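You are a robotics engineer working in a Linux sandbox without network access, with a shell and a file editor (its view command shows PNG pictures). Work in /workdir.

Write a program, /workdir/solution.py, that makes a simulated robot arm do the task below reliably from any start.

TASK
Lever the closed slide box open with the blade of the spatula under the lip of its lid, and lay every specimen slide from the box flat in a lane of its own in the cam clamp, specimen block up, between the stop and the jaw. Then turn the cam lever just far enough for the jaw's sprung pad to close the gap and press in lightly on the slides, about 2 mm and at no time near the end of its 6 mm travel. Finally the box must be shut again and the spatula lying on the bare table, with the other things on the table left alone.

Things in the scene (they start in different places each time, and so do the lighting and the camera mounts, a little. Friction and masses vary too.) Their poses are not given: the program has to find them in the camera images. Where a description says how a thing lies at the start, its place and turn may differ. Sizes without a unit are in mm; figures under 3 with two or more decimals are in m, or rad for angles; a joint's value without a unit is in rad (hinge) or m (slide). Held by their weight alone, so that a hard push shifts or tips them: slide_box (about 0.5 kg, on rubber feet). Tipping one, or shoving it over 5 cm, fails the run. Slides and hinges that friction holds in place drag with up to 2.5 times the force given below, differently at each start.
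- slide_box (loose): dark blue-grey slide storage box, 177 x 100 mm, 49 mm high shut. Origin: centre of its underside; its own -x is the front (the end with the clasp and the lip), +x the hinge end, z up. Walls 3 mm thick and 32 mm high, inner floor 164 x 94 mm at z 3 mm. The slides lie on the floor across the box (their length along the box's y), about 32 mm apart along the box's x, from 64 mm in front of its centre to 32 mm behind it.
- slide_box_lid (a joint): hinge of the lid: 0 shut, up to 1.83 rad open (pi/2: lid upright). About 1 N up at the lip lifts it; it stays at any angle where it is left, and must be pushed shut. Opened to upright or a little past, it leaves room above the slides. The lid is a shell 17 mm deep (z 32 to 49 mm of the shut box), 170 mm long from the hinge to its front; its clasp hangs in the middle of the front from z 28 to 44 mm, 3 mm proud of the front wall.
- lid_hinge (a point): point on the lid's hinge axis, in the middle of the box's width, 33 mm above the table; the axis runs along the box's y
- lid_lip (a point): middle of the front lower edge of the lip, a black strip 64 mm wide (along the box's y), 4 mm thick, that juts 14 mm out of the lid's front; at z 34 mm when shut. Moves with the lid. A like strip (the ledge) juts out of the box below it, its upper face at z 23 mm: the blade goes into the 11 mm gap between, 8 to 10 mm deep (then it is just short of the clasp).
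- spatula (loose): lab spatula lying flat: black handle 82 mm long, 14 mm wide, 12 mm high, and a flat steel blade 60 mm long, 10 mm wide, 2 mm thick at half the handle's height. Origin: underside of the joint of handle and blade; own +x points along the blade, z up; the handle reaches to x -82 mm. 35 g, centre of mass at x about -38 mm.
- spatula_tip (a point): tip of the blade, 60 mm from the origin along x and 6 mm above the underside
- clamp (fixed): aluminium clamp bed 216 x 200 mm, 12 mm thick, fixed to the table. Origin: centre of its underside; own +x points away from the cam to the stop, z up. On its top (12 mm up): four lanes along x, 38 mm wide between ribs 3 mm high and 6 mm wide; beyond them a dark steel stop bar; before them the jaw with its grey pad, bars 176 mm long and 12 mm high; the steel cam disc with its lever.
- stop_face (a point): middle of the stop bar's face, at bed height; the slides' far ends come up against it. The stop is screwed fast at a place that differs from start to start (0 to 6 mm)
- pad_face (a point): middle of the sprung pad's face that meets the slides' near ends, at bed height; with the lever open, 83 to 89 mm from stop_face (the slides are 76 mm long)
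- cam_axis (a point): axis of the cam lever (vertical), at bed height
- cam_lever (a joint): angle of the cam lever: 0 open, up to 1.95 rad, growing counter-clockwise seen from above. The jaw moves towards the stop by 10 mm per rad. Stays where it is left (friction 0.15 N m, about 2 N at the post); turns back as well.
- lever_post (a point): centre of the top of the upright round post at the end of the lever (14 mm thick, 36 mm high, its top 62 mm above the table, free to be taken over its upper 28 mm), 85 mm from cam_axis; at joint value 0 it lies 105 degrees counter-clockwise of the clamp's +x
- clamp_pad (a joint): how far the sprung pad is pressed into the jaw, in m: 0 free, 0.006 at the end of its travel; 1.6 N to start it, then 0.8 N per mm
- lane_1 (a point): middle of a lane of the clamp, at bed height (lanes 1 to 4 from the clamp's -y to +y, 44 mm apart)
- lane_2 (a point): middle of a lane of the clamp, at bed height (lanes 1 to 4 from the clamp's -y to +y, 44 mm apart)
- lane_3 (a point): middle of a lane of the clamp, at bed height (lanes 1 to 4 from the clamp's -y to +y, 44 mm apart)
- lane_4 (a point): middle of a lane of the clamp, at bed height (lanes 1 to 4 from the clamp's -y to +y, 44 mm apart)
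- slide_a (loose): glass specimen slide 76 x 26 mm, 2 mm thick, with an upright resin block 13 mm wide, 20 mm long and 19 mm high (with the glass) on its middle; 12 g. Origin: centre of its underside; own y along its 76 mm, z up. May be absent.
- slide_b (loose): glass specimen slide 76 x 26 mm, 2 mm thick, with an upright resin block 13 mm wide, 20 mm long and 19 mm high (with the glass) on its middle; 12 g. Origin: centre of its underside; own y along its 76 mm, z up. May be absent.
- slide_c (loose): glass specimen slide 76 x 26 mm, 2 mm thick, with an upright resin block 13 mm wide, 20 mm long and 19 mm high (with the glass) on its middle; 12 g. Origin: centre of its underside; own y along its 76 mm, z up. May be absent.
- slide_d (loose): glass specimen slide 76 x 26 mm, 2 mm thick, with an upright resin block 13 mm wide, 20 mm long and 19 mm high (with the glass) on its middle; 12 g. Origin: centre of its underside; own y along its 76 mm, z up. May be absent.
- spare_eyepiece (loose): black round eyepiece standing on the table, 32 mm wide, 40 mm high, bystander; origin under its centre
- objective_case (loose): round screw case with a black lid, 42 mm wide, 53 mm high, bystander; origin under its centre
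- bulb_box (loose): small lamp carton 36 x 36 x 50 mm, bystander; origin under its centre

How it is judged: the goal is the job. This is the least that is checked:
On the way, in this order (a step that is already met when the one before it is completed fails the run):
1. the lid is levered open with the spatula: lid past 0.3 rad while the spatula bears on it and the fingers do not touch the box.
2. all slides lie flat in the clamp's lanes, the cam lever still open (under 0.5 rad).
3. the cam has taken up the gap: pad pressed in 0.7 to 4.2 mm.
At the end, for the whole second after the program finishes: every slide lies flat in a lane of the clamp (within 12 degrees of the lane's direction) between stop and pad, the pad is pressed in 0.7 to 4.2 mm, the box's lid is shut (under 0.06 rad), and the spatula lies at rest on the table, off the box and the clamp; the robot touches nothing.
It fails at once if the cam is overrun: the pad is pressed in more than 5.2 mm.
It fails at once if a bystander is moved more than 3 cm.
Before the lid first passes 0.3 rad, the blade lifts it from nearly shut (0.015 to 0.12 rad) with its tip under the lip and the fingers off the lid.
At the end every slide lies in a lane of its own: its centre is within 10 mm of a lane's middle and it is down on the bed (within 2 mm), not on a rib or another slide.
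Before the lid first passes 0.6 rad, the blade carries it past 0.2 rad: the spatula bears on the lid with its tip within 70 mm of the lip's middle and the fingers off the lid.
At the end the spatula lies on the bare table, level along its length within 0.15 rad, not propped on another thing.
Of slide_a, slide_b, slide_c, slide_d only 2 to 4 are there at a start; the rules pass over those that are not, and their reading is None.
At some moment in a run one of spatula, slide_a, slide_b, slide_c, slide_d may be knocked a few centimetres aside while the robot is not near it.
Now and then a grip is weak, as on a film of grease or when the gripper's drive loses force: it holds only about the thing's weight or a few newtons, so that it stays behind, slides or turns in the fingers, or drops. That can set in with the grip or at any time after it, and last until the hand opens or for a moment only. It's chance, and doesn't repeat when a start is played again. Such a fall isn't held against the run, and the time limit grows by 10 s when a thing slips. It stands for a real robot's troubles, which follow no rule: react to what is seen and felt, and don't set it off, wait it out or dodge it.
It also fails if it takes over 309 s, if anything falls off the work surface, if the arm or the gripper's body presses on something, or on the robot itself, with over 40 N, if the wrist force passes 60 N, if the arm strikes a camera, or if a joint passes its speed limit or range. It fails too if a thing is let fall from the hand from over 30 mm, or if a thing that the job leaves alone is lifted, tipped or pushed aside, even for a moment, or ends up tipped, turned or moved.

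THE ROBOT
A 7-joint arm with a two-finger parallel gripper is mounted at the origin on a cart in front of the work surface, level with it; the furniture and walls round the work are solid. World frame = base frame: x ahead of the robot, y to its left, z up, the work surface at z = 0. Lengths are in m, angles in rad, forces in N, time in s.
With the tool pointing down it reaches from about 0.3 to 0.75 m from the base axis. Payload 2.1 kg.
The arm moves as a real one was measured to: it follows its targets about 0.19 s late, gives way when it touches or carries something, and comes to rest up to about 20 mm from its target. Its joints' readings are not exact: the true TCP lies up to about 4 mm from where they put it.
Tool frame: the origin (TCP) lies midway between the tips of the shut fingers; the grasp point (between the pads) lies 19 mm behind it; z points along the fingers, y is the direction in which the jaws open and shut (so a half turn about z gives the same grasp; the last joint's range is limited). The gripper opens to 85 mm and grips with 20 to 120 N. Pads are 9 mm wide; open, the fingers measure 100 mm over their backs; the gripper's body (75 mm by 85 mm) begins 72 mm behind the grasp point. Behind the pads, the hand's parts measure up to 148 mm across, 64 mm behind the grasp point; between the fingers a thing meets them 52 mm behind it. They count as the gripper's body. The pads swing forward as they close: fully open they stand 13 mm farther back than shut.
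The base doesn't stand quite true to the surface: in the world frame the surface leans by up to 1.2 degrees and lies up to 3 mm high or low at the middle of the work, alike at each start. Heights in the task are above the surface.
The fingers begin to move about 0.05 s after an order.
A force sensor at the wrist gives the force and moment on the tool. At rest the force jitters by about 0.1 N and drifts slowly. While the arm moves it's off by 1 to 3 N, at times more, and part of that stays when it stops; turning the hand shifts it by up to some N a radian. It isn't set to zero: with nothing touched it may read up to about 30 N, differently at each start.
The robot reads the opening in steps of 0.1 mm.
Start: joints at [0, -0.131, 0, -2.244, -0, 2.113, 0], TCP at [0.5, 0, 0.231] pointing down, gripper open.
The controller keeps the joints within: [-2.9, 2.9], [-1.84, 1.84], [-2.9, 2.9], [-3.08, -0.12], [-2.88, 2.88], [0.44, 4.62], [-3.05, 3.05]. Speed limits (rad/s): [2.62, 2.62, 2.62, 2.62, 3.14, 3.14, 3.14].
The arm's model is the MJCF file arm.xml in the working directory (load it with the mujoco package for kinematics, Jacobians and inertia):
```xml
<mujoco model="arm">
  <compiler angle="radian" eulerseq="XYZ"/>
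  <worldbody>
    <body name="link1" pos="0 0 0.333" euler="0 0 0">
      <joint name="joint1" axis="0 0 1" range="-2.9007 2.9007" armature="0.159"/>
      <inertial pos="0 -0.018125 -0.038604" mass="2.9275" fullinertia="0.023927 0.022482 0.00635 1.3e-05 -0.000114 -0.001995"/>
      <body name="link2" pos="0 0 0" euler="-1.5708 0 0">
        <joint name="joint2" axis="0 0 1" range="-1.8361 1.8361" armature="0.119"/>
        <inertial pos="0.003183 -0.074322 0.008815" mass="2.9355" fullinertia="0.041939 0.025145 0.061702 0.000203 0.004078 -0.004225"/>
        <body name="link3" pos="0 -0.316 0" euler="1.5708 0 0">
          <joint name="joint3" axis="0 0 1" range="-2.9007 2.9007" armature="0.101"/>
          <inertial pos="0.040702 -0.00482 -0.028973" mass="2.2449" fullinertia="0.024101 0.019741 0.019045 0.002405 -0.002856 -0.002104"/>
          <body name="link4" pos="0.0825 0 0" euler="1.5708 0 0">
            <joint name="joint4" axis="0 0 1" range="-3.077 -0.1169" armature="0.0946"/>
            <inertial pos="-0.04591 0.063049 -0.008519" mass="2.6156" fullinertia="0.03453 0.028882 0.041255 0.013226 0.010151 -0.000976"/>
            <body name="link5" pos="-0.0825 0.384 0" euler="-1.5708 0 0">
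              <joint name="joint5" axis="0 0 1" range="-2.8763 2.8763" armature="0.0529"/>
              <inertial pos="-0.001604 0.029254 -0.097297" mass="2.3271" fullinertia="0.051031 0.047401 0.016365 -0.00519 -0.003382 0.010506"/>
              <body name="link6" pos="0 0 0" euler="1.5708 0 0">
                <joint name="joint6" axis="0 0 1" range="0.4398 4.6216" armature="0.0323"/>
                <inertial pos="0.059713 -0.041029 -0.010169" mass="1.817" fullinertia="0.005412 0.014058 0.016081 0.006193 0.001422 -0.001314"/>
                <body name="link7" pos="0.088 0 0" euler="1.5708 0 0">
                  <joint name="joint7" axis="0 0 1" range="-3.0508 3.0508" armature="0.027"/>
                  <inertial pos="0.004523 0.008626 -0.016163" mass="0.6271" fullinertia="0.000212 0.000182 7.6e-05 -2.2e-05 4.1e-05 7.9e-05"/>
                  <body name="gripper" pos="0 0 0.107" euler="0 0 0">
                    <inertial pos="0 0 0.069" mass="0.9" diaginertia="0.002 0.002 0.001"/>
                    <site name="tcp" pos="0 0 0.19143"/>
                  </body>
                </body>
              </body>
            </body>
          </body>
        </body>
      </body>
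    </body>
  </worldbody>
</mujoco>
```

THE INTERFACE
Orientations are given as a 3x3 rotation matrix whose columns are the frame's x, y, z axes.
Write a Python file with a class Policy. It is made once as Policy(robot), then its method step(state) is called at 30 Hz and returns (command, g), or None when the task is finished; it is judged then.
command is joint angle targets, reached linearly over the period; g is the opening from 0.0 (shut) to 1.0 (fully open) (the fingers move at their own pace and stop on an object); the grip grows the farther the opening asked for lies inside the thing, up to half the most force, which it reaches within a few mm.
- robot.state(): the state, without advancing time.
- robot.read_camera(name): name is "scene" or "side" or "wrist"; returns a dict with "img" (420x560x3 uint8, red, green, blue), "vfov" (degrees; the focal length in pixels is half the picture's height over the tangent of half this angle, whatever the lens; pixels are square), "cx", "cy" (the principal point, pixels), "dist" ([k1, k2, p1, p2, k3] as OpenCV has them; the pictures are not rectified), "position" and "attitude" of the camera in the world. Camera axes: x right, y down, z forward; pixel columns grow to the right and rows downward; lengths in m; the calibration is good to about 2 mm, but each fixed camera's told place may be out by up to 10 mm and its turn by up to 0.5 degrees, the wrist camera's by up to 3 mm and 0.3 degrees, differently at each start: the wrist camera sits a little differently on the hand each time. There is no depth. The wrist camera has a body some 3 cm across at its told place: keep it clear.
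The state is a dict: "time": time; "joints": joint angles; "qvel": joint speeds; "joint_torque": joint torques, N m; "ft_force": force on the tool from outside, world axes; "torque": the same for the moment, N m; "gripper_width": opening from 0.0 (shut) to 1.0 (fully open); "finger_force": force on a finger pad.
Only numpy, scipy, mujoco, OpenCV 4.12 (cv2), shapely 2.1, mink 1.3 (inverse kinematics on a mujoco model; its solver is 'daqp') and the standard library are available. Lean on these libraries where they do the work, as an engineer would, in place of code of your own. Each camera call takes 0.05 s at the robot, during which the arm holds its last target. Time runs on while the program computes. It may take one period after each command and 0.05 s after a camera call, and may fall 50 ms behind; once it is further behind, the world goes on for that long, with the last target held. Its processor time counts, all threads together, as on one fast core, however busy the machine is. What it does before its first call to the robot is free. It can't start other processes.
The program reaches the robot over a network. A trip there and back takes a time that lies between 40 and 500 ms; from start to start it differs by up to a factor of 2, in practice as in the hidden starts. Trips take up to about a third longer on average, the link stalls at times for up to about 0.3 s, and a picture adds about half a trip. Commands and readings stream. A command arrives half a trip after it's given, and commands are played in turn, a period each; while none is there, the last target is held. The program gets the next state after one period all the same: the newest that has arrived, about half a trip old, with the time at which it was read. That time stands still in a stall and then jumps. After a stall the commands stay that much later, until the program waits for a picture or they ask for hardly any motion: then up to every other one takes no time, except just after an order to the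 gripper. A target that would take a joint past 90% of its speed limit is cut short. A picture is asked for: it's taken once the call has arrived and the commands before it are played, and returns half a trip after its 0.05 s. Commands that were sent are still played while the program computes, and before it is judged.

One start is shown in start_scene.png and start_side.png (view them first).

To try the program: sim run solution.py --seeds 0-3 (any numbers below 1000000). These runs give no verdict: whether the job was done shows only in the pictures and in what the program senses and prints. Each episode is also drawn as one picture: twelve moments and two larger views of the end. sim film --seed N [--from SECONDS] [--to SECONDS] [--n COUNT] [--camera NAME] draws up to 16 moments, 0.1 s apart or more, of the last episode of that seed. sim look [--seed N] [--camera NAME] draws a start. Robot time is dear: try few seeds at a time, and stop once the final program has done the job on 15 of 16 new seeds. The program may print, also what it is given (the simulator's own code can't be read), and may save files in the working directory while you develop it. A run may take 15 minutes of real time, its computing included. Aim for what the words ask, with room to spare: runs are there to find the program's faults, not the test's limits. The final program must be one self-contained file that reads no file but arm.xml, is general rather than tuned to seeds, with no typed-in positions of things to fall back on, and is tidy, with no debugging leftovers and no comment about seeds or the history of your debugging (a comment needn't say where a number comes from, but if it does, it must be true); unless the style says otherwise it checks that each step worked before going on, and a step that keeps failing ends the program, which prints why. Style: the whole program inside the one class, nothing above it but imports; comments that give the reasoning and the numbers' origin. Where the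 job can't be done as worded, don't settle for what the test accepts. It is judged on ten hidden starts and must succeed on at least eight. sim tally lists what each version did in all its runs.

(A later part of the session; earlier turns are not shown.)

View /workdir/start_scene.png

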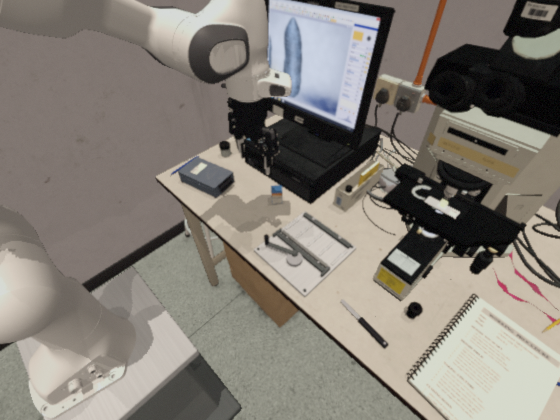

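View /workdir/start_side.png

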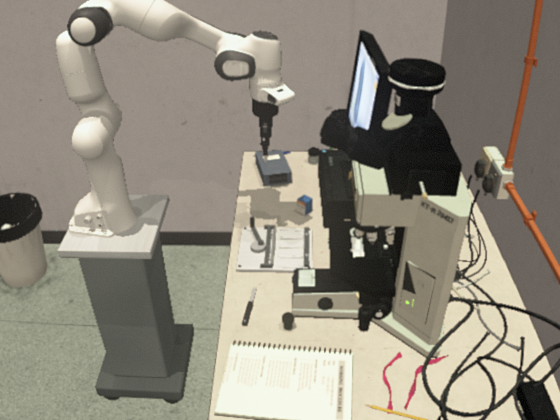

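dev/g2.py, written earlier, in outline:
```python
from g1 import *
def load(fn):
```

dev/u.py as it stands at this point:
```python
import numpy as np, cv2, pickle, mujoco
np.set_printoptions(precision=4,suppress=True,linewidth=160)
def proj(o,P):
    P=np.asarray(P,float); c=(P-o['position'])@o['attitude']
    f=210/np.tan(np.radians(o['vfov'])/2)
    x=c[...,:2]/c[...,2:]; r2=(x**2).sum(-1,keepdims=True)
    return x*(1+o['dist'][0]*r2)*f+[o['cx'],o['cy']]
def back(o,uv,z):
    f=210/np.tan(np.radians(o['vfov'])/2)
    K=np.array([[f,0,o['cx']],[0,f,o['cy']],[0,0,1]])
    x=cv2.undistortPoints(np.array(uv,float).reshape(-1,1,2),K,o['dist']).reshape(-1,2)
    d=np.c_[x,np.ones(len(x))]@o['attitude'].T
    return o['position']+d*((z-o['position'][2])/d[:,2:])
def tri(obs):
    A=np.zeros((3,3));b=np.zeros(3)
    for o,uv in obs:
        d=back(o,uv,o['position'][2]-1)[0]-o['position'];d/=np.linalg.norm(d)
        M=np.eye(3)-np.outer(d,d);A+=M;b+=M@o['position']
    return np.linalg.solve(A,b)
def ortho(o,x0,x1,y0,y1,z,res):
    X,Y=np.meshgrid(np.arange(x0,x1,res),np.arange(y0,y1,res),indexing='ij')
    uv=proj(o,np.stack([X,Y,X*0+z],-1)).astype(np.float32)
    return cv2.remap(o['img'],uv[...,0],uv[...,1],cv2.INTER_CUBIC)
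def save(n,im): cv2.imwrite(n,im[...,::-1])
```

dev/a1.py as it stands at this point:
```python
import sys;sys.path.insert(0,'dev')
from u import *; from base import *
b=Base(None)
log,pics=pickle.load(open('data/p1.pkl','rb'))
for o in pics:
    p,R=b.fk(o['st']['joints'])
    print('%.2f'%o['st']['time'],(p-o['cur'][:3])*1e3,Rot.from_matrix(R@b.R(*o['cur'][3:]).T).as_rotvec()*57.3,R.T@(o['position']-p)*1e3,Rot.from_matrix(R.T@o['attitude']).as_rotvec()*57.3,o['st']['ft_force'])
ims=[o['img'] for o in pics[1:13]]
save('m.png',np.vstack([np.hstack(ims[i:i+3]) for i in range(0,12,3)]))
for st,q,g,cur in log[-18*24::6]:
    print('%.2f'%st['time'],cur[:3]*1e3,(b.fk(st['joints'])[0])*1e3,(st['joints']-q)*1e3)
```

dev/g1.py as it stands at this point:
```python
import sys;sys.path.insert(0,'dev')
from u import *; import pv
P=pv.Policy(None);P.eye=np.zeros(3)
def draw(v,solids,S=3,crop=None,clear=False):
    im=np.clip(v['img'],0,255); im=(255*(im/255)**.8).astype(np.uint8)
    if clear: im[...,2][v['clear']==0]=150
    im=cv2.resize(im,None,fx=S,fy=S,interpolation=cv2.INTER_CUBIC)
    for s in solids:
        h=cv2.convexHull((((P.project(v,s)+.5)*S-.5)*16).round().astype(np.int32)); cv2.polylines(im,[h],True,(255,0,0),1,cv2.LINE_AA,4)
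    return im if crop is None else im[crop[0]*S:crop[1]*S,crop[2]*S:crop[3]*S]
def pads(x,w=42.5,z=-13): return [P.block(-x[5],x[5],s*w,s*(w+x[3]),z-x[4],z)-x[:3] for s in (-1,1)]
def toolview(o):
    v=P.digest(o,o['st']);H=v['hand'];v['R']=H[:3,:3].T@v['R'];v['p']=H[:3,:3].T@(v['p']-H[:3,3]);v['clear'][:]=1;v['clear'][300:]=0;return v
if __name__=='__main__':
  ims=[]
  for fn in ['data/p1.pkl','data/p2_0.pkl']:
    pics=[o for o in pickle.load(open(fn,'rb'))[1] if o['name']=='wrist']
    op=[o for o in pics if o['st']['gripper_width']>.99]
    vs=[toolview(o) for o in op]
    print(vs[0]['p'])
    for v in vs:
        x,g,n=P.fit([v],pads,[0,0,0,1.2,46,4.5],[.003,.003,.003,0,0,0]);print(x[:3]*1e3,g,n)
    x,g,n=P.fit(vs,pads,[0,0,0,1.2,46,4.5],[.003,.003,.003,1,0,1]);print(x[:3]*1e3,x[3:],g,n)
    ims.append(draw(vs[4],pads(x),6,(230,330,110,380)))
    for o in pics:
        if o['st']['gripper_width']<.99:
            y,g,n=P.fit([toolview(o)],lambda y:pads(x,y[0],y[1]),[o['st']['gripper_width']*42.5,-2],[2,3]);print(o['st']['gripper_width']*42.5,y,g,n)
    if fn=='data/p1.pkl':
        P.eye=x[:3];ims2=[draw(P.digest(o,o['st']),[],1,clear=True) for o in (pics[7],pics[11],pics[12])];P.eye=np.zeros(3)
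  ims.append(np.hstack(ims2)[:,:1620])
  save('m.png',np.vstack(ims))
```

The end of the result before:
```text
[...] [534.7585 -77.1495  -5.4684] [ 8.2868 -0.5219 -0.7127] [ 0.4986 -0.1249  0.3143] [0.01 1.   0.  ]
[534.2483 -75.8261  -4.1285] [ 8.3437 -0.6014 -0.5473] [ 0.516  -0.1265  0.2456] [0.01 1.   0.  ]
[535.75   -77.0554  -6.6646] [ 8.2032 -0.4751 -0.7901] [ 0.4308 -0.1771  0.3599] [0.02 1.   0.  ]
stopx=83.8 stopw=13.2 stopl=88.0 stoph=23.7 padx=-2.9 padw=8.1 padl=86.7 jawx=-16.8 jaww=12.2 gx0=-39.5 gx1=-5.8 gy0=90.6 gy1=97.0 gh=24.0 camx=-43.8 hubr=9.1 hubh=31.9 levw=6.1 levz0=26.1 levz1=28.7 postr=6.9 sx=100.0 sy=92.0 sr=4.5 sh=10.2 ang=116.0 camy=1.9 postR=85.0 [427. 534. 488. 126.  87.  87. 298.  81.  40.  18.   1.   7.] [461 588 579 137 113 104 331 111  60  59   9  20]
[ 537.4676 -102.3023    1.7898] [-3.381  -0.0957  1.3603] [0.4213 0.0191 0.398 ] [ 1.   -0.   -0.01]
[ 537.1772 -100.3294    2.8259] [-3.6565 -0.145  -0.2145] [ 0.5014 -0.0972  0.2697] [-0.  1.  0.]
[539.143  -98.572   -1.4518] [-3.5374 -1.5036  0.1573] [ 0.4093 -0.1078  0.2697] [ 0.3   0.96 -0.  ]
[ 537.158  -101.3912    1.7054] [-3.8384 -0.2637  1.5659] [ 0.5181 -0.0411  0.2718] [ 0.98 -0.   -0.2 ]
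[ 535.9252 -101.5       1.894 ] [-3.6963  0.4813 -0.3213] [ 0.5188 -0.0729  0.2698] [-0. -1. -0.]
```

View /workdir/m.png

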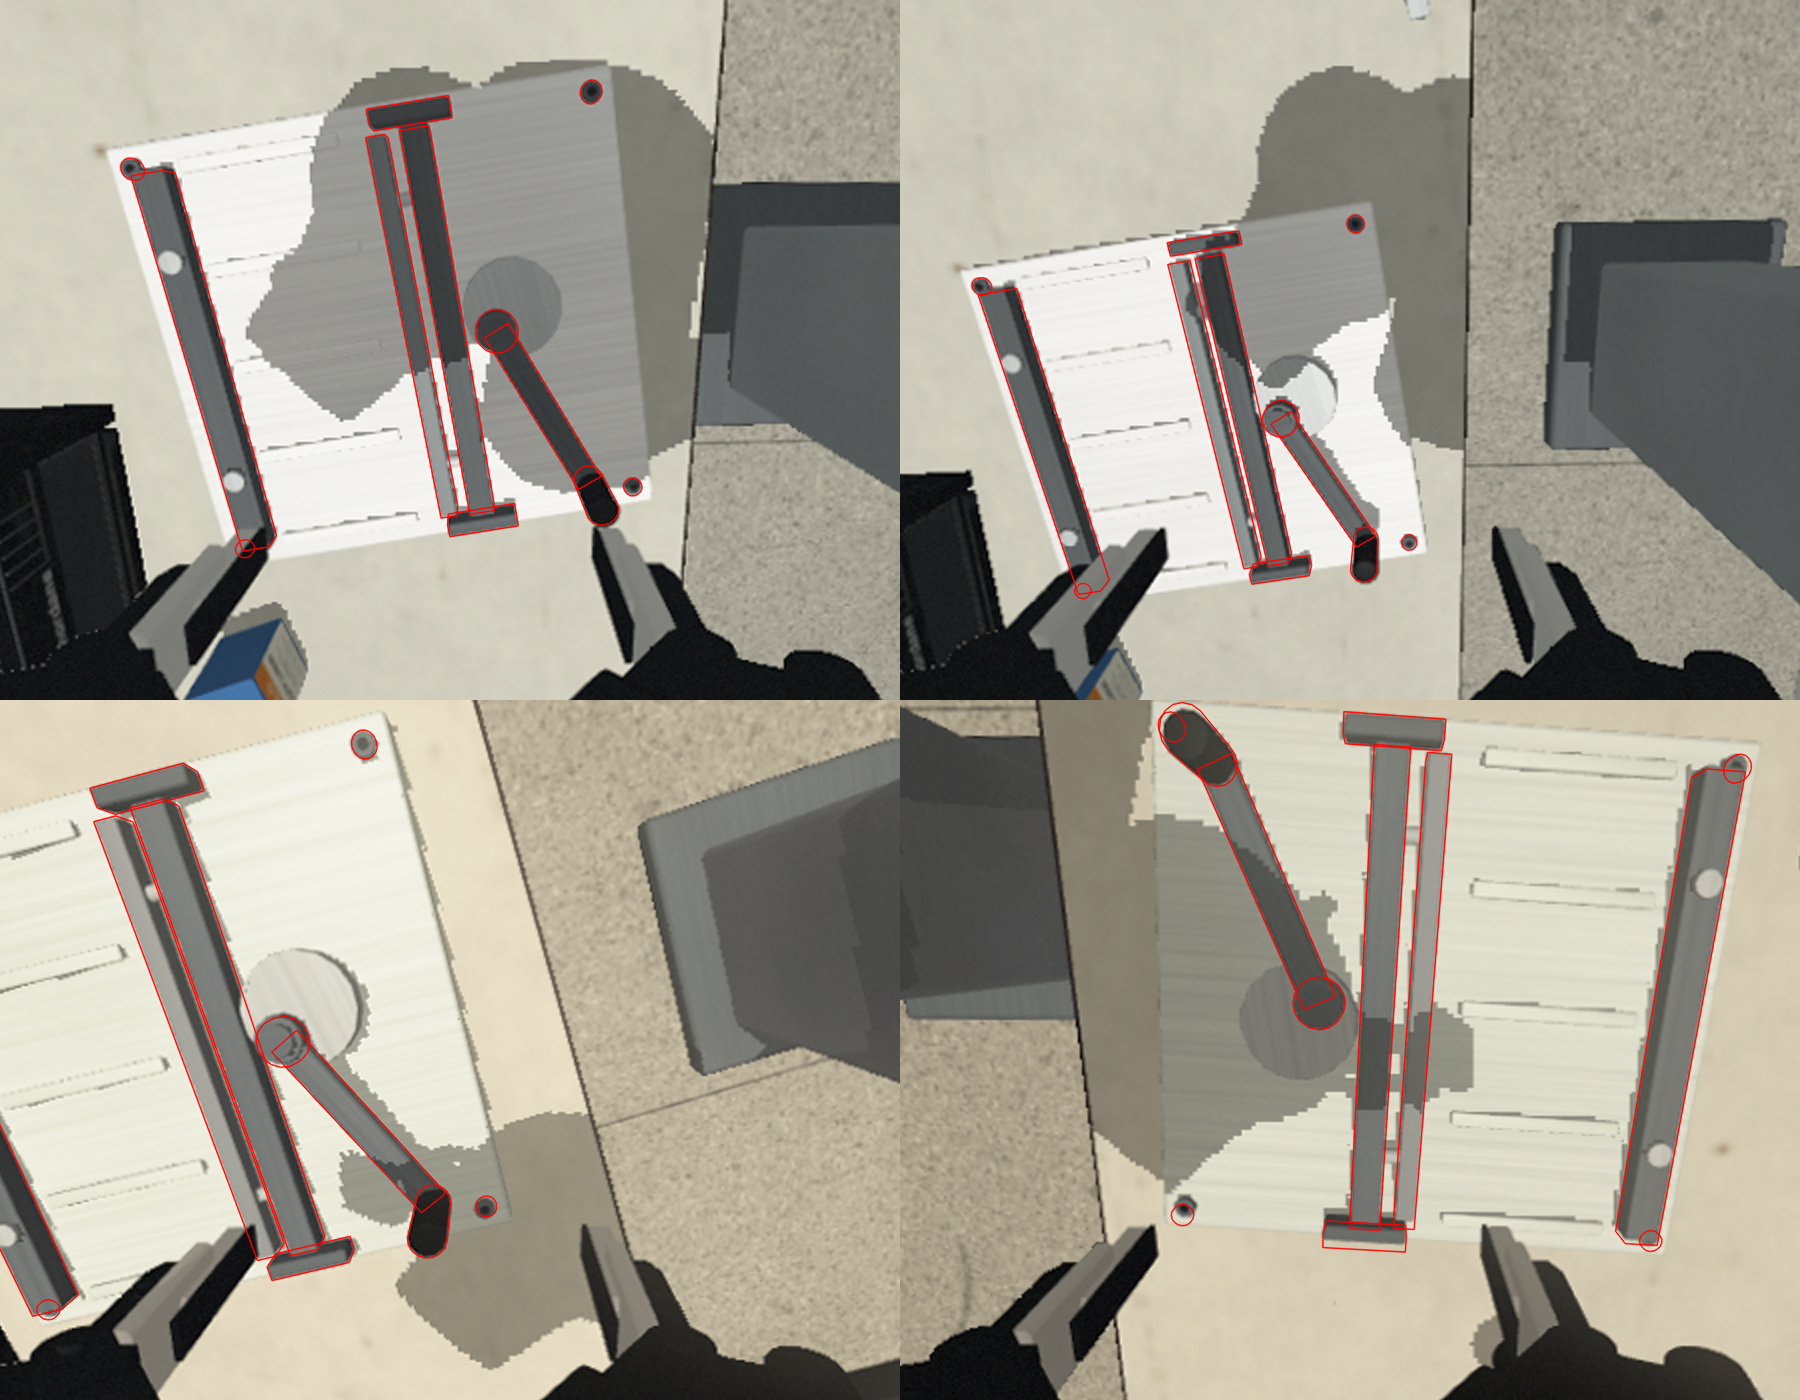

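```bash
cd /workdir; cat > dev/g3.py <<'E'
from g2 import *
from scipy.spatial.transform import Rotation as Rot
def joint(builds,x0,sigma,reaches,tint=(.4,.4,.2)):
    x0,sigma=np.array(x0,float),np.array(sigma,float);x=x0.copy();free=np.flatnonzero(sigma)
    for reach in reaches:
        Js=[];Ss=[];ids=[]
        for k,b in enumerate(builds):
            v,sol=b(x);rows,s=P.edges(v,cv2.transform(v['img'],np.array([tint])),sol,reach)
            uv=[P.project(v,np.vstack(sol))]
            for i in free:
                y=x.copy();y[i]+=1e-3*sigma[i];w,so=b(y);uv.append(P.project(w,np.vstack(so)))
            uv=np.array(uv);sl=(uv[1:]-uv[0])/1e-3;a,c,t=rows[:,0].astype(int),rows[:,1].astype(int),rows[:,2:3]
            Js.append(((sl[:,a]*(1-t)+sl[:,c]*t)*rows[:,3:5]).sum(2).T);Ss.append(s);ids.append(k+0*a)
        J=np.vstack(Js);s=np.concatenate(Ss);ids=np.concatenate(ids);ok=np.isfinite(s);off=(x-x0)[free]/sigma[free];d=np.zeros(len(free))
        for _ in range(10):
            w=1/(1+((s[ok]-J[ok]@d)/(.2*reach))**2);d=np.linalg.solve((J[ok].T*w)@J[ok]+np.eye(len(free)),(J[ok].T*w)@s[ok]-off)
        x[free]+=d*sigma[free]
    r=np.abs(s-J@d);print('med res',[round(float(np.nanmedian(r[ids==k])),2) for k in range(len(builds))],[round(float((r[ids==k]<.8).mean()),2) for k in range(len(builds))])
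    return x
if __name__=='__main__':
  for fn,ids,x0,ang,sx0 in [('data/p1.pkl',[0,1,2,3,8],[.535,-.078,-.003,.144,0,0],112.4,83),('data/p2_0.pkl',[0,4,5,6,7],[.537,-.1,0,-.065,0,0],116,85)]:
   V=load(fn);V=[V[i] for i in ids]
   G=np.array(G0,float);G[names.index('ang')]=ang;G[0]=sx0;n=len(G);sG=np.ones(n)*3;sG[[names.index('camy')]]=0
   for mode in (0,1):
    def mk(k,v):
        def b(x):
            K=v['K'].copy();K[0,0]*=1+x[9];K[1,1]*=1+x[9]
            H=v['hand'];dR=H[:3,:3]@Rot.from_rotvec(x[6:9]).as_matrix()@H[:3,:3].T;c=H[:3,3]-.03*H[:3,2]
            return dict(v,K=K,R=dR@v['R'],p=c+dR@(v['p']-c)+x[10+n+3*k:13+n+3*k]),clamp(x[:6],x[10:10+n])
        return b
    if mode: sG[names.index('postR')]=0;sG[names.index('stopl')]=0
    x=joint([mk(k,v) for k,v in enumerate(V)],np.r_[x0,0,0,0,0,G,np.zeros(15)],np.r_[.02,.02,.02,.1,.02,.02,.01,.01,.01,.02*mode,sG,np.ones(15)*.0002],(8,8,6,5,4,3,3,2,2))
    print(x[:3]*1e3,np.degrees(x[3:9]),x[9]);print(' '.join('%s=%.1f'%a for a in zip(names,x[10:])));print((x[10+n:].reshape(-1,3)*1e3).round(1).tolist())
E
python dev/g3.py
```

```text
med res [0.25, 0.14, 0.14, 0.14, 0.24] [0.89, 0.92, 0.97, 0.96, 0.91]
[533.523  -78.4792   1.8633] [ 8.3709 -0.156  -0.3855  0.2153  0.0441 -0.0568] 0.0
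stopx=80.8 stopw=13.8 stopl=87.4 stoph=22.7 padx=-3.2 padw=7.7 padl=85.2 jawx=-17.0 jaww=11.9 gx0=-38.9 gx1=-5.7 gy0=88.9 gy1=94.8 gh=25.7 camx=-43.1 hubr=8.9 hubh=35.0 levw=6.0 levz0=26.5 levz1=28.8 postr=6.7 sx=98.0 sy=89.7 sr=4.3 sh=13.7 ang=112.5 camy=0.0 postR=84.2
[[-0.2, 0.4, -0.2], [-0.2, 0.3, -0.1], [-0.0, -0.1, -0.0], [-0.2, -1.0, 0.0], [0.7, 0.4, 0.3]]
med res [0.25, 0.17, 0.14, 0.14, 0.23] [0.89, 0.9, 0.97, 0.96, 0.91]
[533.6674 -78.6603   2.5297] [ 8.5425 -0.0637 -0.1717  0.3002  0.0593 -0.2167] -0.008740964914065284
stopx=81.3 stopw=13.9 stopl=88.0 stoph=22.7 padx=-3.2 padw=7.8 padl=85.6 jawx=-17.1 jaww=12.0 gx0=-39.2 gx1=-5.8 gy0=89.3 gy1=95.2 gh=25.7 camx=-43.3 hubr=8.9 hubh=35.0 levw=6.0 levz0=26.7 levz1=29.2 postr=6.7 sx=98.5 sy=90.1 sr=4.3 sh=13.9 ang=112.5 camy=0.0 postR=85.0
[[-0.2, 0.3, -0.2], [-0.2, 0.4, -0.1], [0.0, -0.1, -0.0], [-0.2, -1.0, 0.1], [0.6, 0.3, 0.2]]
med res [0.29, 0.18, 0.29, 0.2, 0.18] [0.85, 0.94, 0.82, 0.89, 0.88]
[536.301  -99.2677   0.5989] [-3.7127 -0.1944 -0.5079  0.4174 -0.2257 -0.0999] 0.0
stopx=84.8 stopw=13.6 stopl=88.3 stoph=23.2 padx=-2.3 padw=8.2 padl=85.7 jawx=-16.3 jaww=12.3 gx0=-39.1 gx1=-5.5 gy0=89.5 gy1=95.4 gh=25.7 camx=-43.3 hubr=9.2 hubh=33.7 levw=6.1 levz0=28.7 levz1=30.9 postr=6.9 sx=98.2 sy=90.0 sr=4.4 sh=14.8 ang=116.2 camy=0.0 postR=84.6
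[[0.1, 0.3, -0.1], [-0.0, -0.1, -0.1], [0.3, -0.4, 0.2], [-0.1, 0.3, -0.1], [-0.2, 0.0, 0.1]]
med res [0.34, 0.18, 0.28, 0.21, 0.16] [0.85, 0.94, 0.82, 0.89, 0.87]
[536.3496 -99.3631   0.9116] [-3.7298 -0.2702 -0.4444  0.4171 -0.1934 -0.0674] -0.002941796659382851
stopx=84.9 stopw=13.5 stopl=88.0 stoph=23.5 padx=-2.3 padw=8.2 padl=85.8 jawx=-16.2 jaww=12.4 gx0=-39.1 gx1=-5.5 gy0=89.7 gy1=95.6 gh=25.7 camx=-43.3 hubr=9.1 hubh=33.7 levw=6.1 levz0=28.6 levz1=30.9 postr=6.9 sx=98.3 sy=90.2 sr=4.4 sh=14.8 ang=116.1 camy=0.0 postR=85.0
[[0.1, 0.3, -0.1], [0.0, -0.1, -0.1], [0.2, -0.4, 0.2], [-0.0, 0.3, -0.1], [-0.2, -0.1, 0.0]]
```

```bash
cd /workdir; cat > dev/g4.py <<'E'
from g3 import *
def box(x,g):
    T=P.frame(x[:3],*x[3:6])
    return [P.place(T,s) for s in (B(-85,g[0],-g[1],g[1],g[2],g[3]),B(g[4],-85,-g[5],g[5],34,38),B(g[6],-85,-g[5],g[5],g[7],23))]
def spat(x,g):
    T=P.frame(x[:3],*x[3:6])
    return [P.place(T,s) for s in (B(g[0],0,-g[1],g[1],0,g[2]),)]
ims=[]
for fn,f,ids,x0,G,sG,rot in [('data/p1.pkl',box,[0,4,5,6,7],[.49,.315,0,1.32,0,0],[85,50,0,49,-99,32,-99,19],[3]*8,[.22,.04,-.06]),('data/p2_0.pkl',box,[1,2,3,11,12,14],[.575,.32,0,1.74,0,0],[85,50,0,49,-99,32,-99,19],[3]*8,[.42,-.22,-.1]),
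   ('data/p1.pkl',spat,[9,10],[.422,-.333,0,1.82,0,0],[-82,7,12],[2,2,0],[.22,.04,-.06]),('data/p2_0.pkl',spat,[8,9,10],[.504,-.327,0,1.84,0,0],[-82,7,12],[2,2,0],[.42,-.22,-.1])]:
    V=load(fn);V=[V[i] for i in ids]
    for v in V:
        H=v['hand'];dR=H[:3,:3]@Rot.from_rotvec(np.radians(rot)).as_matrix()@H[:3,:3].T;c=H[:3,3]-.03*H[:3,2];v['R0'],v['p0']=v['R'],v['p'];v['R']=dR@v['R'];v['p']=c+dR@(v['p']-c)
    tint=(1.2,0,-.3) if f is box else (.4,.4,.2)
    x=P.fit(V,lambda x:f(x,G),x0,[.02,.02,.003,.1,0,0],(30,20,20,14,10,8,5),tint)[0]
    tl=.02*(f is box)
    x=joint([lambda x,v=v:(v,f(x[:6],x[6:])) for v in V],np.r_[x,G],np.r_[.01,.01,.01,.1,tl,tl,sG],(5,4,3,2,2),tint)
    print(x[:3]*1e3,np.degrees(x[3:6]),x[6:].round(1))
    for v in V:
        y,g,n=P.fit([dict(v,R=v['R0'],p=v['p0'])],lambda y:f(y,x[6:]),x[:6],[.01,.01,.01,.1,0,0],tint=tint);print('   ',y[:3]*1e3,np.degrees(y[3]).round(2),g,n)
    ims.append(np.hstack([draw(V[i],f(x[:6],x[6:]),2,(0,340,100,380)) for i in ((1,2,3) if f is box else (0,1,-1))]))
save('m.png',np.vstack(ims))
E
python dev/g4.py
```

View /workdir/m.png

```text
med res [0.24, 1.57, 0.3, 0.18, 0.15] [0.79, 0.21, 0.82, 0.67, 0.71]
[496.6472 297.9384  -0.3656] [78.0965 -0.4055 -0.8199] [  86.6   50.5    1.9   43.7 -101.    32.8  -98.8   20.4]
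    [496.0392 293.2529  -3.4941] 78.11 [90.  0. 21.] [92  0 21]
    [498.0097 295.1005  -0.2242] 78.13 [23.  0. 19.] [28  0 21]
    [497.3664 296.7582   1.25  ] 78.08 [131.  18.  27.] [131  29  27]
    [495.6892 297.7228   2.4713] 78.27 [63. 29. 30.] [78 40 31]
    [495.7499 301.0691  -5.5888] 78.35 [20.  0. 33.] [22  0 34]
med res [0.75, 0.45, 0.31, 0.68, 0.29, 0.33] [0.44, 0.67, 0.82, 0.57, 0.66, 0.64]
[566.4774 306.6002  -4.7374] [98.5527 -0.2584 -0.0541] [ 85.9  50.7  -0.3  50.1 -99.5  32.7 -99.2  17.7]
    [567.961 303.286  -2.455] 98.16 [82. 20.  1.] [122  23   2]
    [567.1907 307.5862  -4.3693] 98.75 [91. 13. 27.] [97 33 33]
    [567.5662 307.0737  -4.17  ] 98.78 [196.   0.   0.] [202   0   0]
    [564.8359 305.4093  -5.6631] 98.74 [50. 22. 33.] [55 36 34]
    [564.8059 306.0739  -4.5674] 98.68 [89. 42.  2.] [96 44  8]
    [565.527  304.7165  -4.9421] 98.67 [180.   2.   0.] [198  13   0]
med res [0.93, 0.1] [0.49, 0.91]
[ 427.6362 -336.4532    9.8283] [103.1635   0.       0.    ] [-77.4   6.2  12. ]
    [ 427.4248 -338.2832   16.8463] 102.96 [60.] [60]
    [ 428.0247 -336.3966    9.2842] 103.09 [92.] [98]
med res [0.41, 0.54, 0.46] [0.58, 0.43, 0.51]
[ 497.1926 -325.7617    6.3388] [107.1131   0.       0.    ] [-82.8   6.5  12. ]
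    [ 495.4775 -326.1575    9.8717] 107.3 [36.] [62]
    [ 497.8955 -327.9675    2.7931] 106.93 [43.] [94]
    [ 495.5974 -323.8754    7.9118] 106.88 [41.] [80]
```

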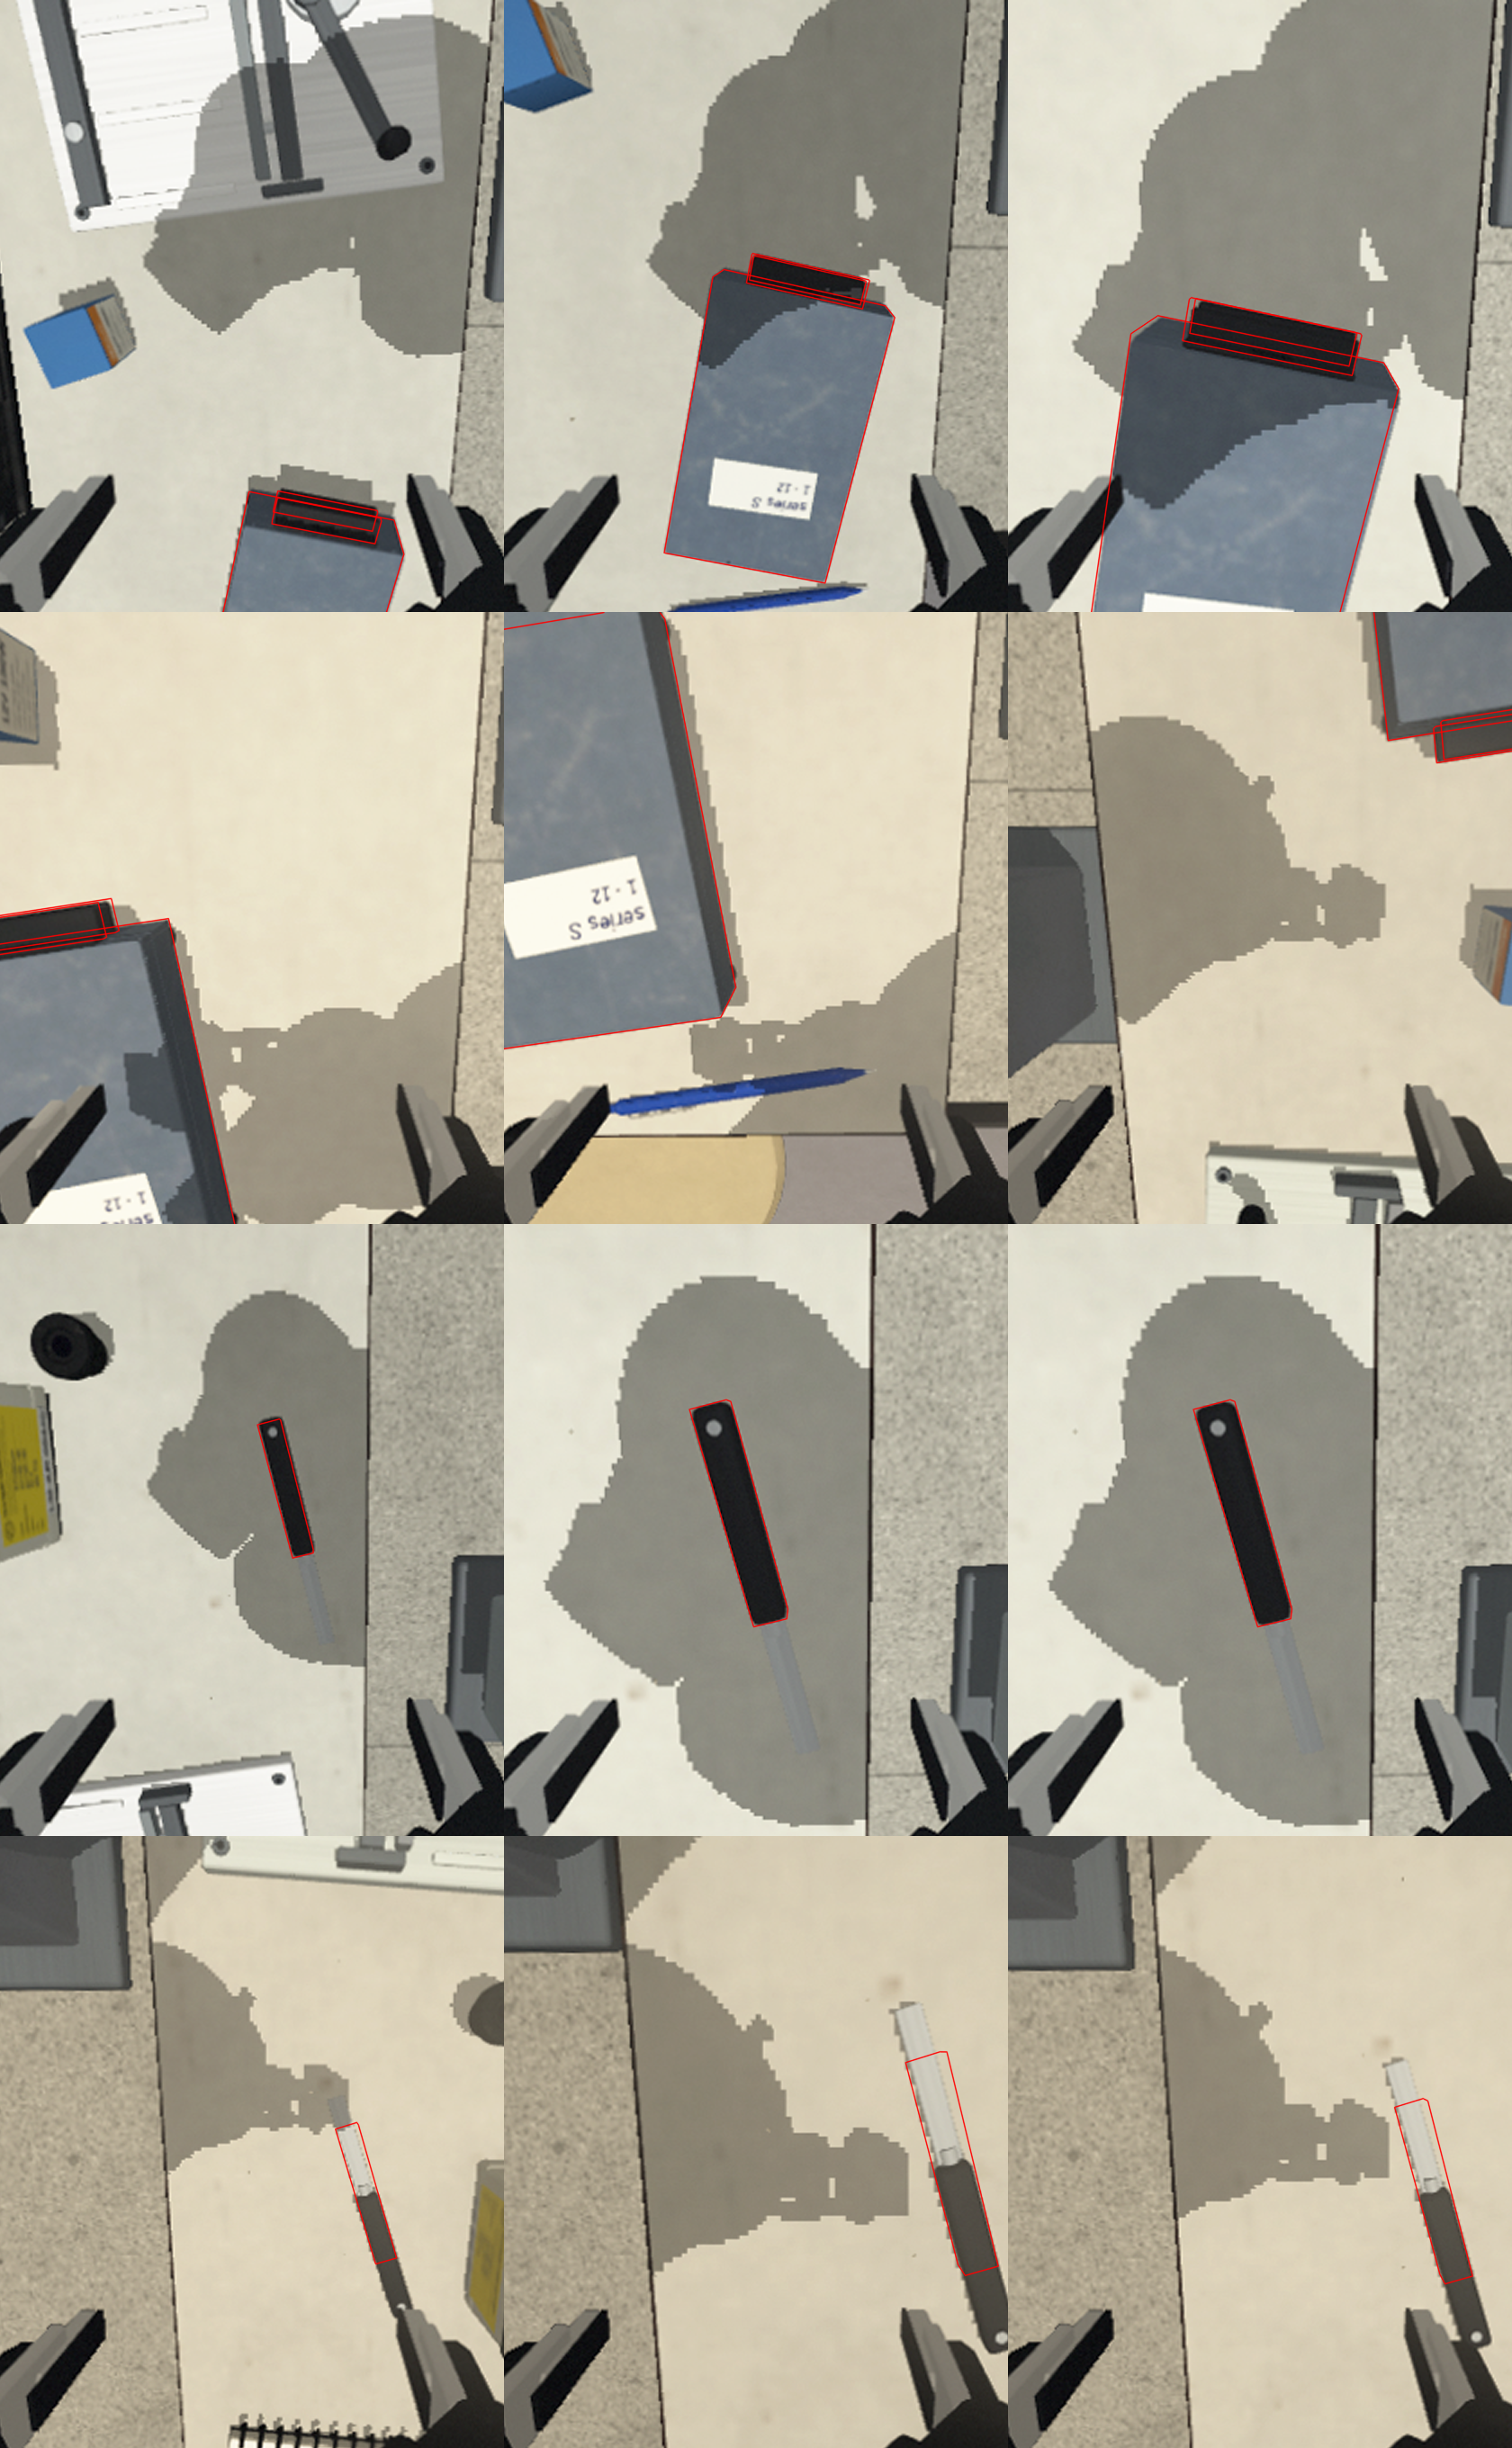

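```bash
cd /workdir; python - <<'E'
import sys;sys.path.insert(0,'dev')
from u import *
log,pics=pickle.load(open('data/p2_0.pkl','rb'))
for st,c,g,ref in log[::9]: print('%.2f'%st['time'],ref.round(3),'%.2f'%np.abs(st['qvel']).max(),st['ft_force'].round(1),st['torque'].round(2))
E
```

```text
0.00 [0.497 0.    0.228 0.    0.   ] 0.00 [ 1.5 -9.7 -4.4] [-0.03  0.05 -0.14]
0.83 [0.497 0.04  0.224 0.    0.   ] 0.09 [  1.5 -10.8  -4.2] [-0.16  0.04 -0.15]
1.14 [0.499 0.166 0.212 0.    0.   ] 0.69 [  0.5 -10.9  -5.1] [-0.15  0.07 -0.17]
1.44 [0.5   0.277 0.202 0.    0.   ] 0.77 [ 3.6 -8.5 -5.4] [ 0.02  0.05 -0.16]
1.74 [0.5 0.3 0.2 0.  0. ] 0.26 [ 0.9 -8.  -4.9] [ 0.11  0.07 -0.15]
2.03 [0.5 0.3 0.2 0.  0. ] 0.02 [ 1.7 -9.4 -4.1] [-0.02  0.06 -0.14]
2.34 [0.5 0.3 0.2 0.  0. ] 0.00 [ 1.5 -9.6 -4.4] [-0.03  0.06 -0.15]
2.62 [0.5 0.3 0.2 0.  0. ] 0.01 [ 1.7 -9.5 -4.3] [-0.01  0.07 -0.14]
3.15 [0.5   0.299 0.199 0.016 0.   ] 0.00 [ 1.4 -9.5 -4.5] [-0.02  0.08 -0.15]
3.45 [0.497 0.292 0.184 0.252 0.   ] 0.46 [ 1.6 -9.2 -3.7] [-0.03  0.05 -0.16]
3.75 [0.49  0.276 0.152 0.754 0.   ] 1.51 [ 3.5 -8.5 -4.2] [-0.03  0.06 -0.16]
4.05 [0.484 0.259 0.119 1.273 0.   ] 1.94 [ 3.  -6.7 -4. ] [-0.1   0.08 -0.13]
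4.34 [0.48  0.251 0.102 1.544 0.   ] 1.34 [ 2.6 -6.4 -4.2] [-0.17  0.06 -0.07]
4.64 [0.48  0.25  0.1   1.571 0.   ] 0.27 [ 2.5 -5.9 -4.3] [-0.17  0.04 -0.05]
4.95 [0.48  0.25  0.1   1.571 0.   ] 0.00 [ 2.2 -5.5 -4.1] [-0.18  0.05 -0.06]
5.25 [0.48  0.25  0.1   1.571 0.   ] 0.03 [ 2.1 -5.2 -4.4] [-0.17  0.04 -0.06]
5.75 [0.48  0.251 0.1   1.571 0.   ] 0.00 [ 2.1 -5.4 -4.1] [-0.16  0.04 -0.05]
6.04 [0.48  0.305 0.108 1.571 0.   ] 0.12 [ 2.3 -7.5 -4.2] [-0.31  0.03 -0.08]
6.34 [0.48  0.375 0.119 1.571 0.   ] 0.64 [ 1.3 -5.7 -5.1] [-0.17  0.04 -0.05]
6.65 [0.48  0.38  0.12  1.571 0.   ] 0.12 [ 2.2 -4.6 -4. ] [-0.06  0.04 -0.05]
6.95 [0.48  0.38  0.12  1.571 0.   ] 0.01 [ 2.3 -5.4 -4.3] [-0.17  0.03 -0.06]
7.25 [0.48  0.38  0.12  1.571 0.   ] 0.00 [ 2.3 -5.6 -4.3] [-0.17  0.03 -0.07]
7.75 [0.48  0.378 0.12  1.571 0.   ] 0.00 [ 2.2 -5.7 -4.1] [-0.17  0.03 -0.07]
8.05 [0.485 0.329 0.117 1.571 0.   ] 0.18 [ 1.4 -4.  -4.7] [-0.06  0.05 -0.05]
8.34 [0.497 0.211 0.112 1.571 0.   ] 0.55 [ 1.7 -5.  -4.6] [-0.06  0.06 -0.06]
8.65 [0.51  0.077 0.105 1.571 0.   ] 0.84 [ 1.8 -5.2 -4.3] [-0.18  0.02 -0.07]
8.95 [ 0.519 -0.006  0.101  1.571  0.   ] 0.70 [ 1.8 -6.4 -5.1] [-0.27  0.01 -0.06]
9.26 [ 0.52  -0.02   0.1    1.571  0.   ] 0.21 [ 2.4 -6.4 -4.2] [-0.28  0.04 -0.07]
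9.56 [ 0.52  -0.02   0.1    1.571  0.   ] 0.00 [ 2.3 -5.5 -4.3] [-0.16  0.05 -0.04]
9.86 [ 0.52  -0.02   0.1    1.571  0.   ] 0.03 [ 2.3 -5.6 -4.2] [-0.17  0.04 -0.05]
10.14 [ 0.52  -0.02   0.1    1.571  0.   ] 0.01 [ 2.3 -5.7 -4.3] [-0.18  0.04 -0.06]
10.46 [ 0.52  -0.02   0.1    1.571  0.   ] 0.03 [ 2.3 -5.6 -4.2] [-0.18  0.07 -0.07]
10.75 [ 0.52  -0.02   0.1    1.571  0.   ] 0.01 [ 2.4 -5.5 -4.4] [-0.17  0.02 -0.07]
11.27 [ 0.485 -0.03   0.1    1.421  0.   ] 0.12 [ 3.6 -5.3 -4.5] [-0.15 -0.05 -0.07]
11.56 [ 0.45  -0.04   0.1    1.271  0.   ] 0.72 [ 1.6 -6.6 -4.2] [-0.18  0.11 -0.09]
11.86 [ 0.45  -0.04   0.1    1.271  0.   ] 0.05 [ 2.4 -6.5 -4.2] [-0.14  0.09 -0.09]
12.17 [ 0.45  -0.04   0.1    1.271  0.   ] 0.01 [ 2.7 -6.6 -4.4] [-0.16  0.06 -0.11]
12.47 [ 0.45  -0.04   0.1    1.271  0.   ] 0.01 [ 2.5 -6.6 -4.2] [-0.17  0.08 -0.1 ]
12.77 [ 0.45  -0.04   0.1    1.271  0.   ] 0.01 [ 2.3 -6.3 -3.9] [-0.15  0.07 -0.1 ]
13.06 [ 0.45  -0.04   0.1    1.271  0.   ] 0.00 [ 2.4 -6.3 -4.1] [-0.16  0.07 -0.1 ]
13.37 [ 0.45  -0.04   0.1    1.271  0.   ] 0.02 [ 2.7 -6.2 -4. ] [-0.15  0.07 -0.1 ]
13.67 [ 0.45  -0.04   0.1    1.271  0.   ] 0.00 [ 2.8 -6.2 -4. ] [-0.14  0.07 -0.09]
13.97 [ 0.45  -0.04   0.1    1.271  0.   ] 0.02 [ 2.5 -6.  -4.4] [-0.16  0.06 -0.09]
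14.47 [ 0.45  -0.04   0.1    1.265  0.001] 0.00 [ 2.5 -6.1 -4.3] [-0.15  0.07 -0.11]
14.77 [ 0.47  -0.044  0.098  1.036  0.037] 0.38 [ 2.2 -6.3 -4.6] [-0.16  0.1  -0.08]
15.07 [ 0.516 -0.052  0.094  0.511  0.12 ] 1.78 [ 2.3 -7.1 -3.7] [-0.09  0.1  -0.12]
15.37 [ 0.553 -0.059  0.091  0.084  0.187] 1.63 [ 3.6 -9.3 -4.4] [-0.01 -0.11 -0.13]
15.68 [ 0.56 -0.06  0.09  0.    0.2 ] 0.49 [ 2.3 -9.4 -5. ] [-0.07 -0.24 -0.14]
15.97 [ 0.56 -0.06  0.09  0.    0.2 ] 0.02 [ 1.6 -9.7 -4.8] [-0.05 -0.2  -0.13]
16.27 [ 0.56 -0.06  0.09  0.    0.2 ] 0.00 [ 1.6 -9.7 -4.7] [-0.03 -0.19 -0.15]
16.55 [ 0.56 -0.06  0.09  0.    0.2 ] 0.03 [ 1.6 -9.6 -4.8] [-0.06 -0.21 -0.13]
17.07 [ 0.559 -0.061  0.09  -0.016  0.198] 0.00 [ 1.6 -9.7 -4.7] [-0.06 -0.22 -0.13]
17.37 [ 0.55  -0.074  0.092 -0.252  0.168] 0.31 [ 2.4 -9.5 -5.5] [-0.02 -0.23 -0.13]
17.68 [ 0.531 -0.103  0.095 -0.754  0.104] 1.12 [  1.4 -10.   -4.8] [-0.06 -0.17 -0.12]
17.98 [ 0.511 -0.133  0.098 -1.273  0.038] 1.60 [ -0.6 -10.3  -4.3] [-0.1  -0.1  -0.07]
18.27 [ 0.501 -0.148  0.1   -1.544  0.003] 1.34 [-1.8 -9.6 -4.1] [-0.06 -0.04 -0.04]
18.57 [ 0.5   -0.15   0.1   -1.571  0.   ] 0.33 [-2.9 -9.5 -4.3] [-0.03 -0.06 -0.02]
18.87 [ 0.5   -0.15   0.1   -1.571  0.   ] 0.00 [-2.1 -9.2 -4.3] [-0.01 -0.07  0.02]
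19.17 [ 0.5   -0.15   0.1   -1.571  0.   ] 0.01 [-2.3 -9.4 -4.3] [-0.   -0.09  0.01]
19.64 [ 0.498 -0.16   0.104 -1.571  0.   ] 0.00 [-2.1 -9.3 -4.3] [ 0.01 -0.08  0.02]
19.96 [ 0.482 -0.243  0.135 -1.571  0.   ] 0.37 [-2.1 -7.1 -4.7] [ 0.15 -0.1  -0.01]
20.26 [ 0.464 -0.338  0.172 -1.571  0.   ] 0.62 [-1.5 -8.2 -4.3] [ 0.   -0.06  0.  ]
20.57 [ 0.46  -0.36   0.18  -1.571  0.   ] 0.31 [ -2.8 -11.   -3.9] [-0.14 -0.05 -0.  ]
20.87 [ 0.46  -0.36   0.18  -1.571  0.   ] 0.01 [-2.6 -9.4 -4.3] [-0.01 -0.06  0.01]
21.17 [ 0.46  -0.36   0.18  -1.571  0.   ] 0.00 [-2.5 -9.2 -4.4] [ 0.01 -0.07  0.01]
21.68 [ 0.46  -0.361  0.178 -1.571  0.   ] 0.00 [-2.5 -9.1 -4.3] [-0.01 -0.07  0.01]
21.97 [ 0.45  -0.38   0.12  -1.571  0.   ] 0.24 [-2.6 -8.7 -3.2] [ 0.06 -0.1  -0.02]
22.27 [ 0.44  -0.399  0.062 -1.571  0.   ] 0.52 [-1.5 -9.4 -4.6] [-0.04 -0.07  0.01]
22.57 [ 0.44  -0.4    0.06  -1.571  0.   ] 0.06 [-2.4 -9.  -4.9] [-0.04 -0.06 -0.  ]
22.88 [ 0.44  -0.4    0.06  -1.571  0.   ] 0.01 [-2.2 -8.8 -4. ] [ 0.01 -0.07  0.01]
23.38 [ 0.44  -0.387  0.085 -1.571  0.   ] 0.06 [-2.3 -9.2 -4.8] [-0.05 -0.06 -0.01]
23.68 [ 0.44  -0.38   0.1   -1.571  0.   ] 0.25 [-2.2 -8.2 -3.3] [ 0.05 -0.08 -0.01]
23.98 [ 0.44  -0.38   0.1   -1.571  0.   ] 0.01 [-2.1 -9.  -4.5] [ 0.   -0.08 -0.  ]
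24.27 [ 0.44  -0.38   0.1   -1.571  0.   ] 0.00 [-2.4 -9.1 -4.3] [-0.01 -0.08  0.  ]
24.58 [ 0.44  -0.38   0.1   -1.571  0.   ] 0.01 [-2.3 -8.9 -4.5] [-0.01 -0.06  0.01]
25.08 [ 0.441 -0.373  0.1   -1.571  0.   ] 0.00 [-2.2 -8.9 -4.3] [-0.   -0.08 -0.01]
25.38 [ 0.445 -0.316  0.103 -1.571  0.   ] 0.24 [-3.  -9.6 -4.7] [-0.09 -0.06  0.  ]
25.68 [ 0.455 -0.201  0.107 -1.571  0.   ] 0.54 [ -2.1 -10.7  -4.9] [-0.08 -0.06  0.01]
25.98 [ 0.466 -0.064  0.113 -1.571  0.   ] 0.88 [-2.7 -8.8 -4.6] [-0.02 -0.07  0.01]
26.27 [ 0.475  0.046  0.118 -1.571  0.   ] 0.89 [-1.8 -9.3 -4.8] [ 0.07 -0.06 -0.  ]
26.58 [ 0.48   0.095  0.12  -1.571  0.   ] 0.50 [-2.4 -7.6 -5. ] [ 0.1  -0.09 -0.01]
26.80 [ 0.48   0.1    0.12  -1.571  0.   ] 0.18 [-2.8 -8.5 -3.9] [ 0.08 -0.08  0.  ]
27.39 [ 0.48   0.102  0.118 -1.571  0.   ] 0.00 [-2.5 -9.1 -4.6] [-0.   -0.08  0.01]
27.68 [ 0.48   0.134  0.078 -1.571  0.   ] 0.24 [ -2.2 -10.3  -2.5] [-0.08 -0.08  0.02]
27.99 [ 0.48   0.14   0.07  -1.571  0.   ] 0.16 [-2.2 -8.  -5.5] [ 0.1  -0.09  0.  ]
28.28 [ 0.48   0.14   0.07  -1.571  0.   ] 0.02 [-2.1 -9.3 -4.3] [ 0.02 -0.08  0.02]
28.77 [ 0.481  0.14   0.069 -1.571  0.   ] 0.00 [-2.2 -9.4 -4.4] [-0.   -0.08  0.01]
29.07 [ 0.482  0.14   0.068 -1.571  0.   ] 0.02 [-1.9 -9.  -4.5] [ 0.   -0.09 -0.01]
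29.37 [ 0.482  0.14   0.068 -1.571  0.   ] 0.00 [-2.2 -8.7 -4.3] [ 0.   -0.08  0.  ]
29.66 [ 0.482  0.14   0.068 -1.571  0.   ] 0.01 [-2.  -8.9 -4.3] [ 0.   -0.07  0.01]
29.98 [ 0.482  0.14   0.068 -1.571  0.   ] 0.00 [-2.2 -8.9 -4.3] [ 0.   -0.09  0.02]
30.27 [ 0.482  0.14   0.068 -1.571  0.   ] 0.01 [-2.3 -8.8 -4.3] [ 0.01 -0.09 -0.  ]
30.78 [ 0.482  0.158  0.078 -1.571  0.   ] 0.01 [-2.4 -8.8 -4.3] [-0.   -0.07  0.01]
31.08 [ 0.481  0.237  0.122 -1.571  0.   ] 0.42 [ -1.5 -10.2  -5.3] [-0.08 -0.09 -0.  ]
31.38 [ 0.48   0.27   0.14  -1.571  0.   ] 0.41 [-2.4 -7.6 -2.3] [ 0.11 -0.08 -0.  ]
31.68 [ 0.48   0.27   0.14  -1.571  0.   ] 0.01 [-2.7 -8.9 -4.4] [ 0.02 -0.07 -0.  ]
```

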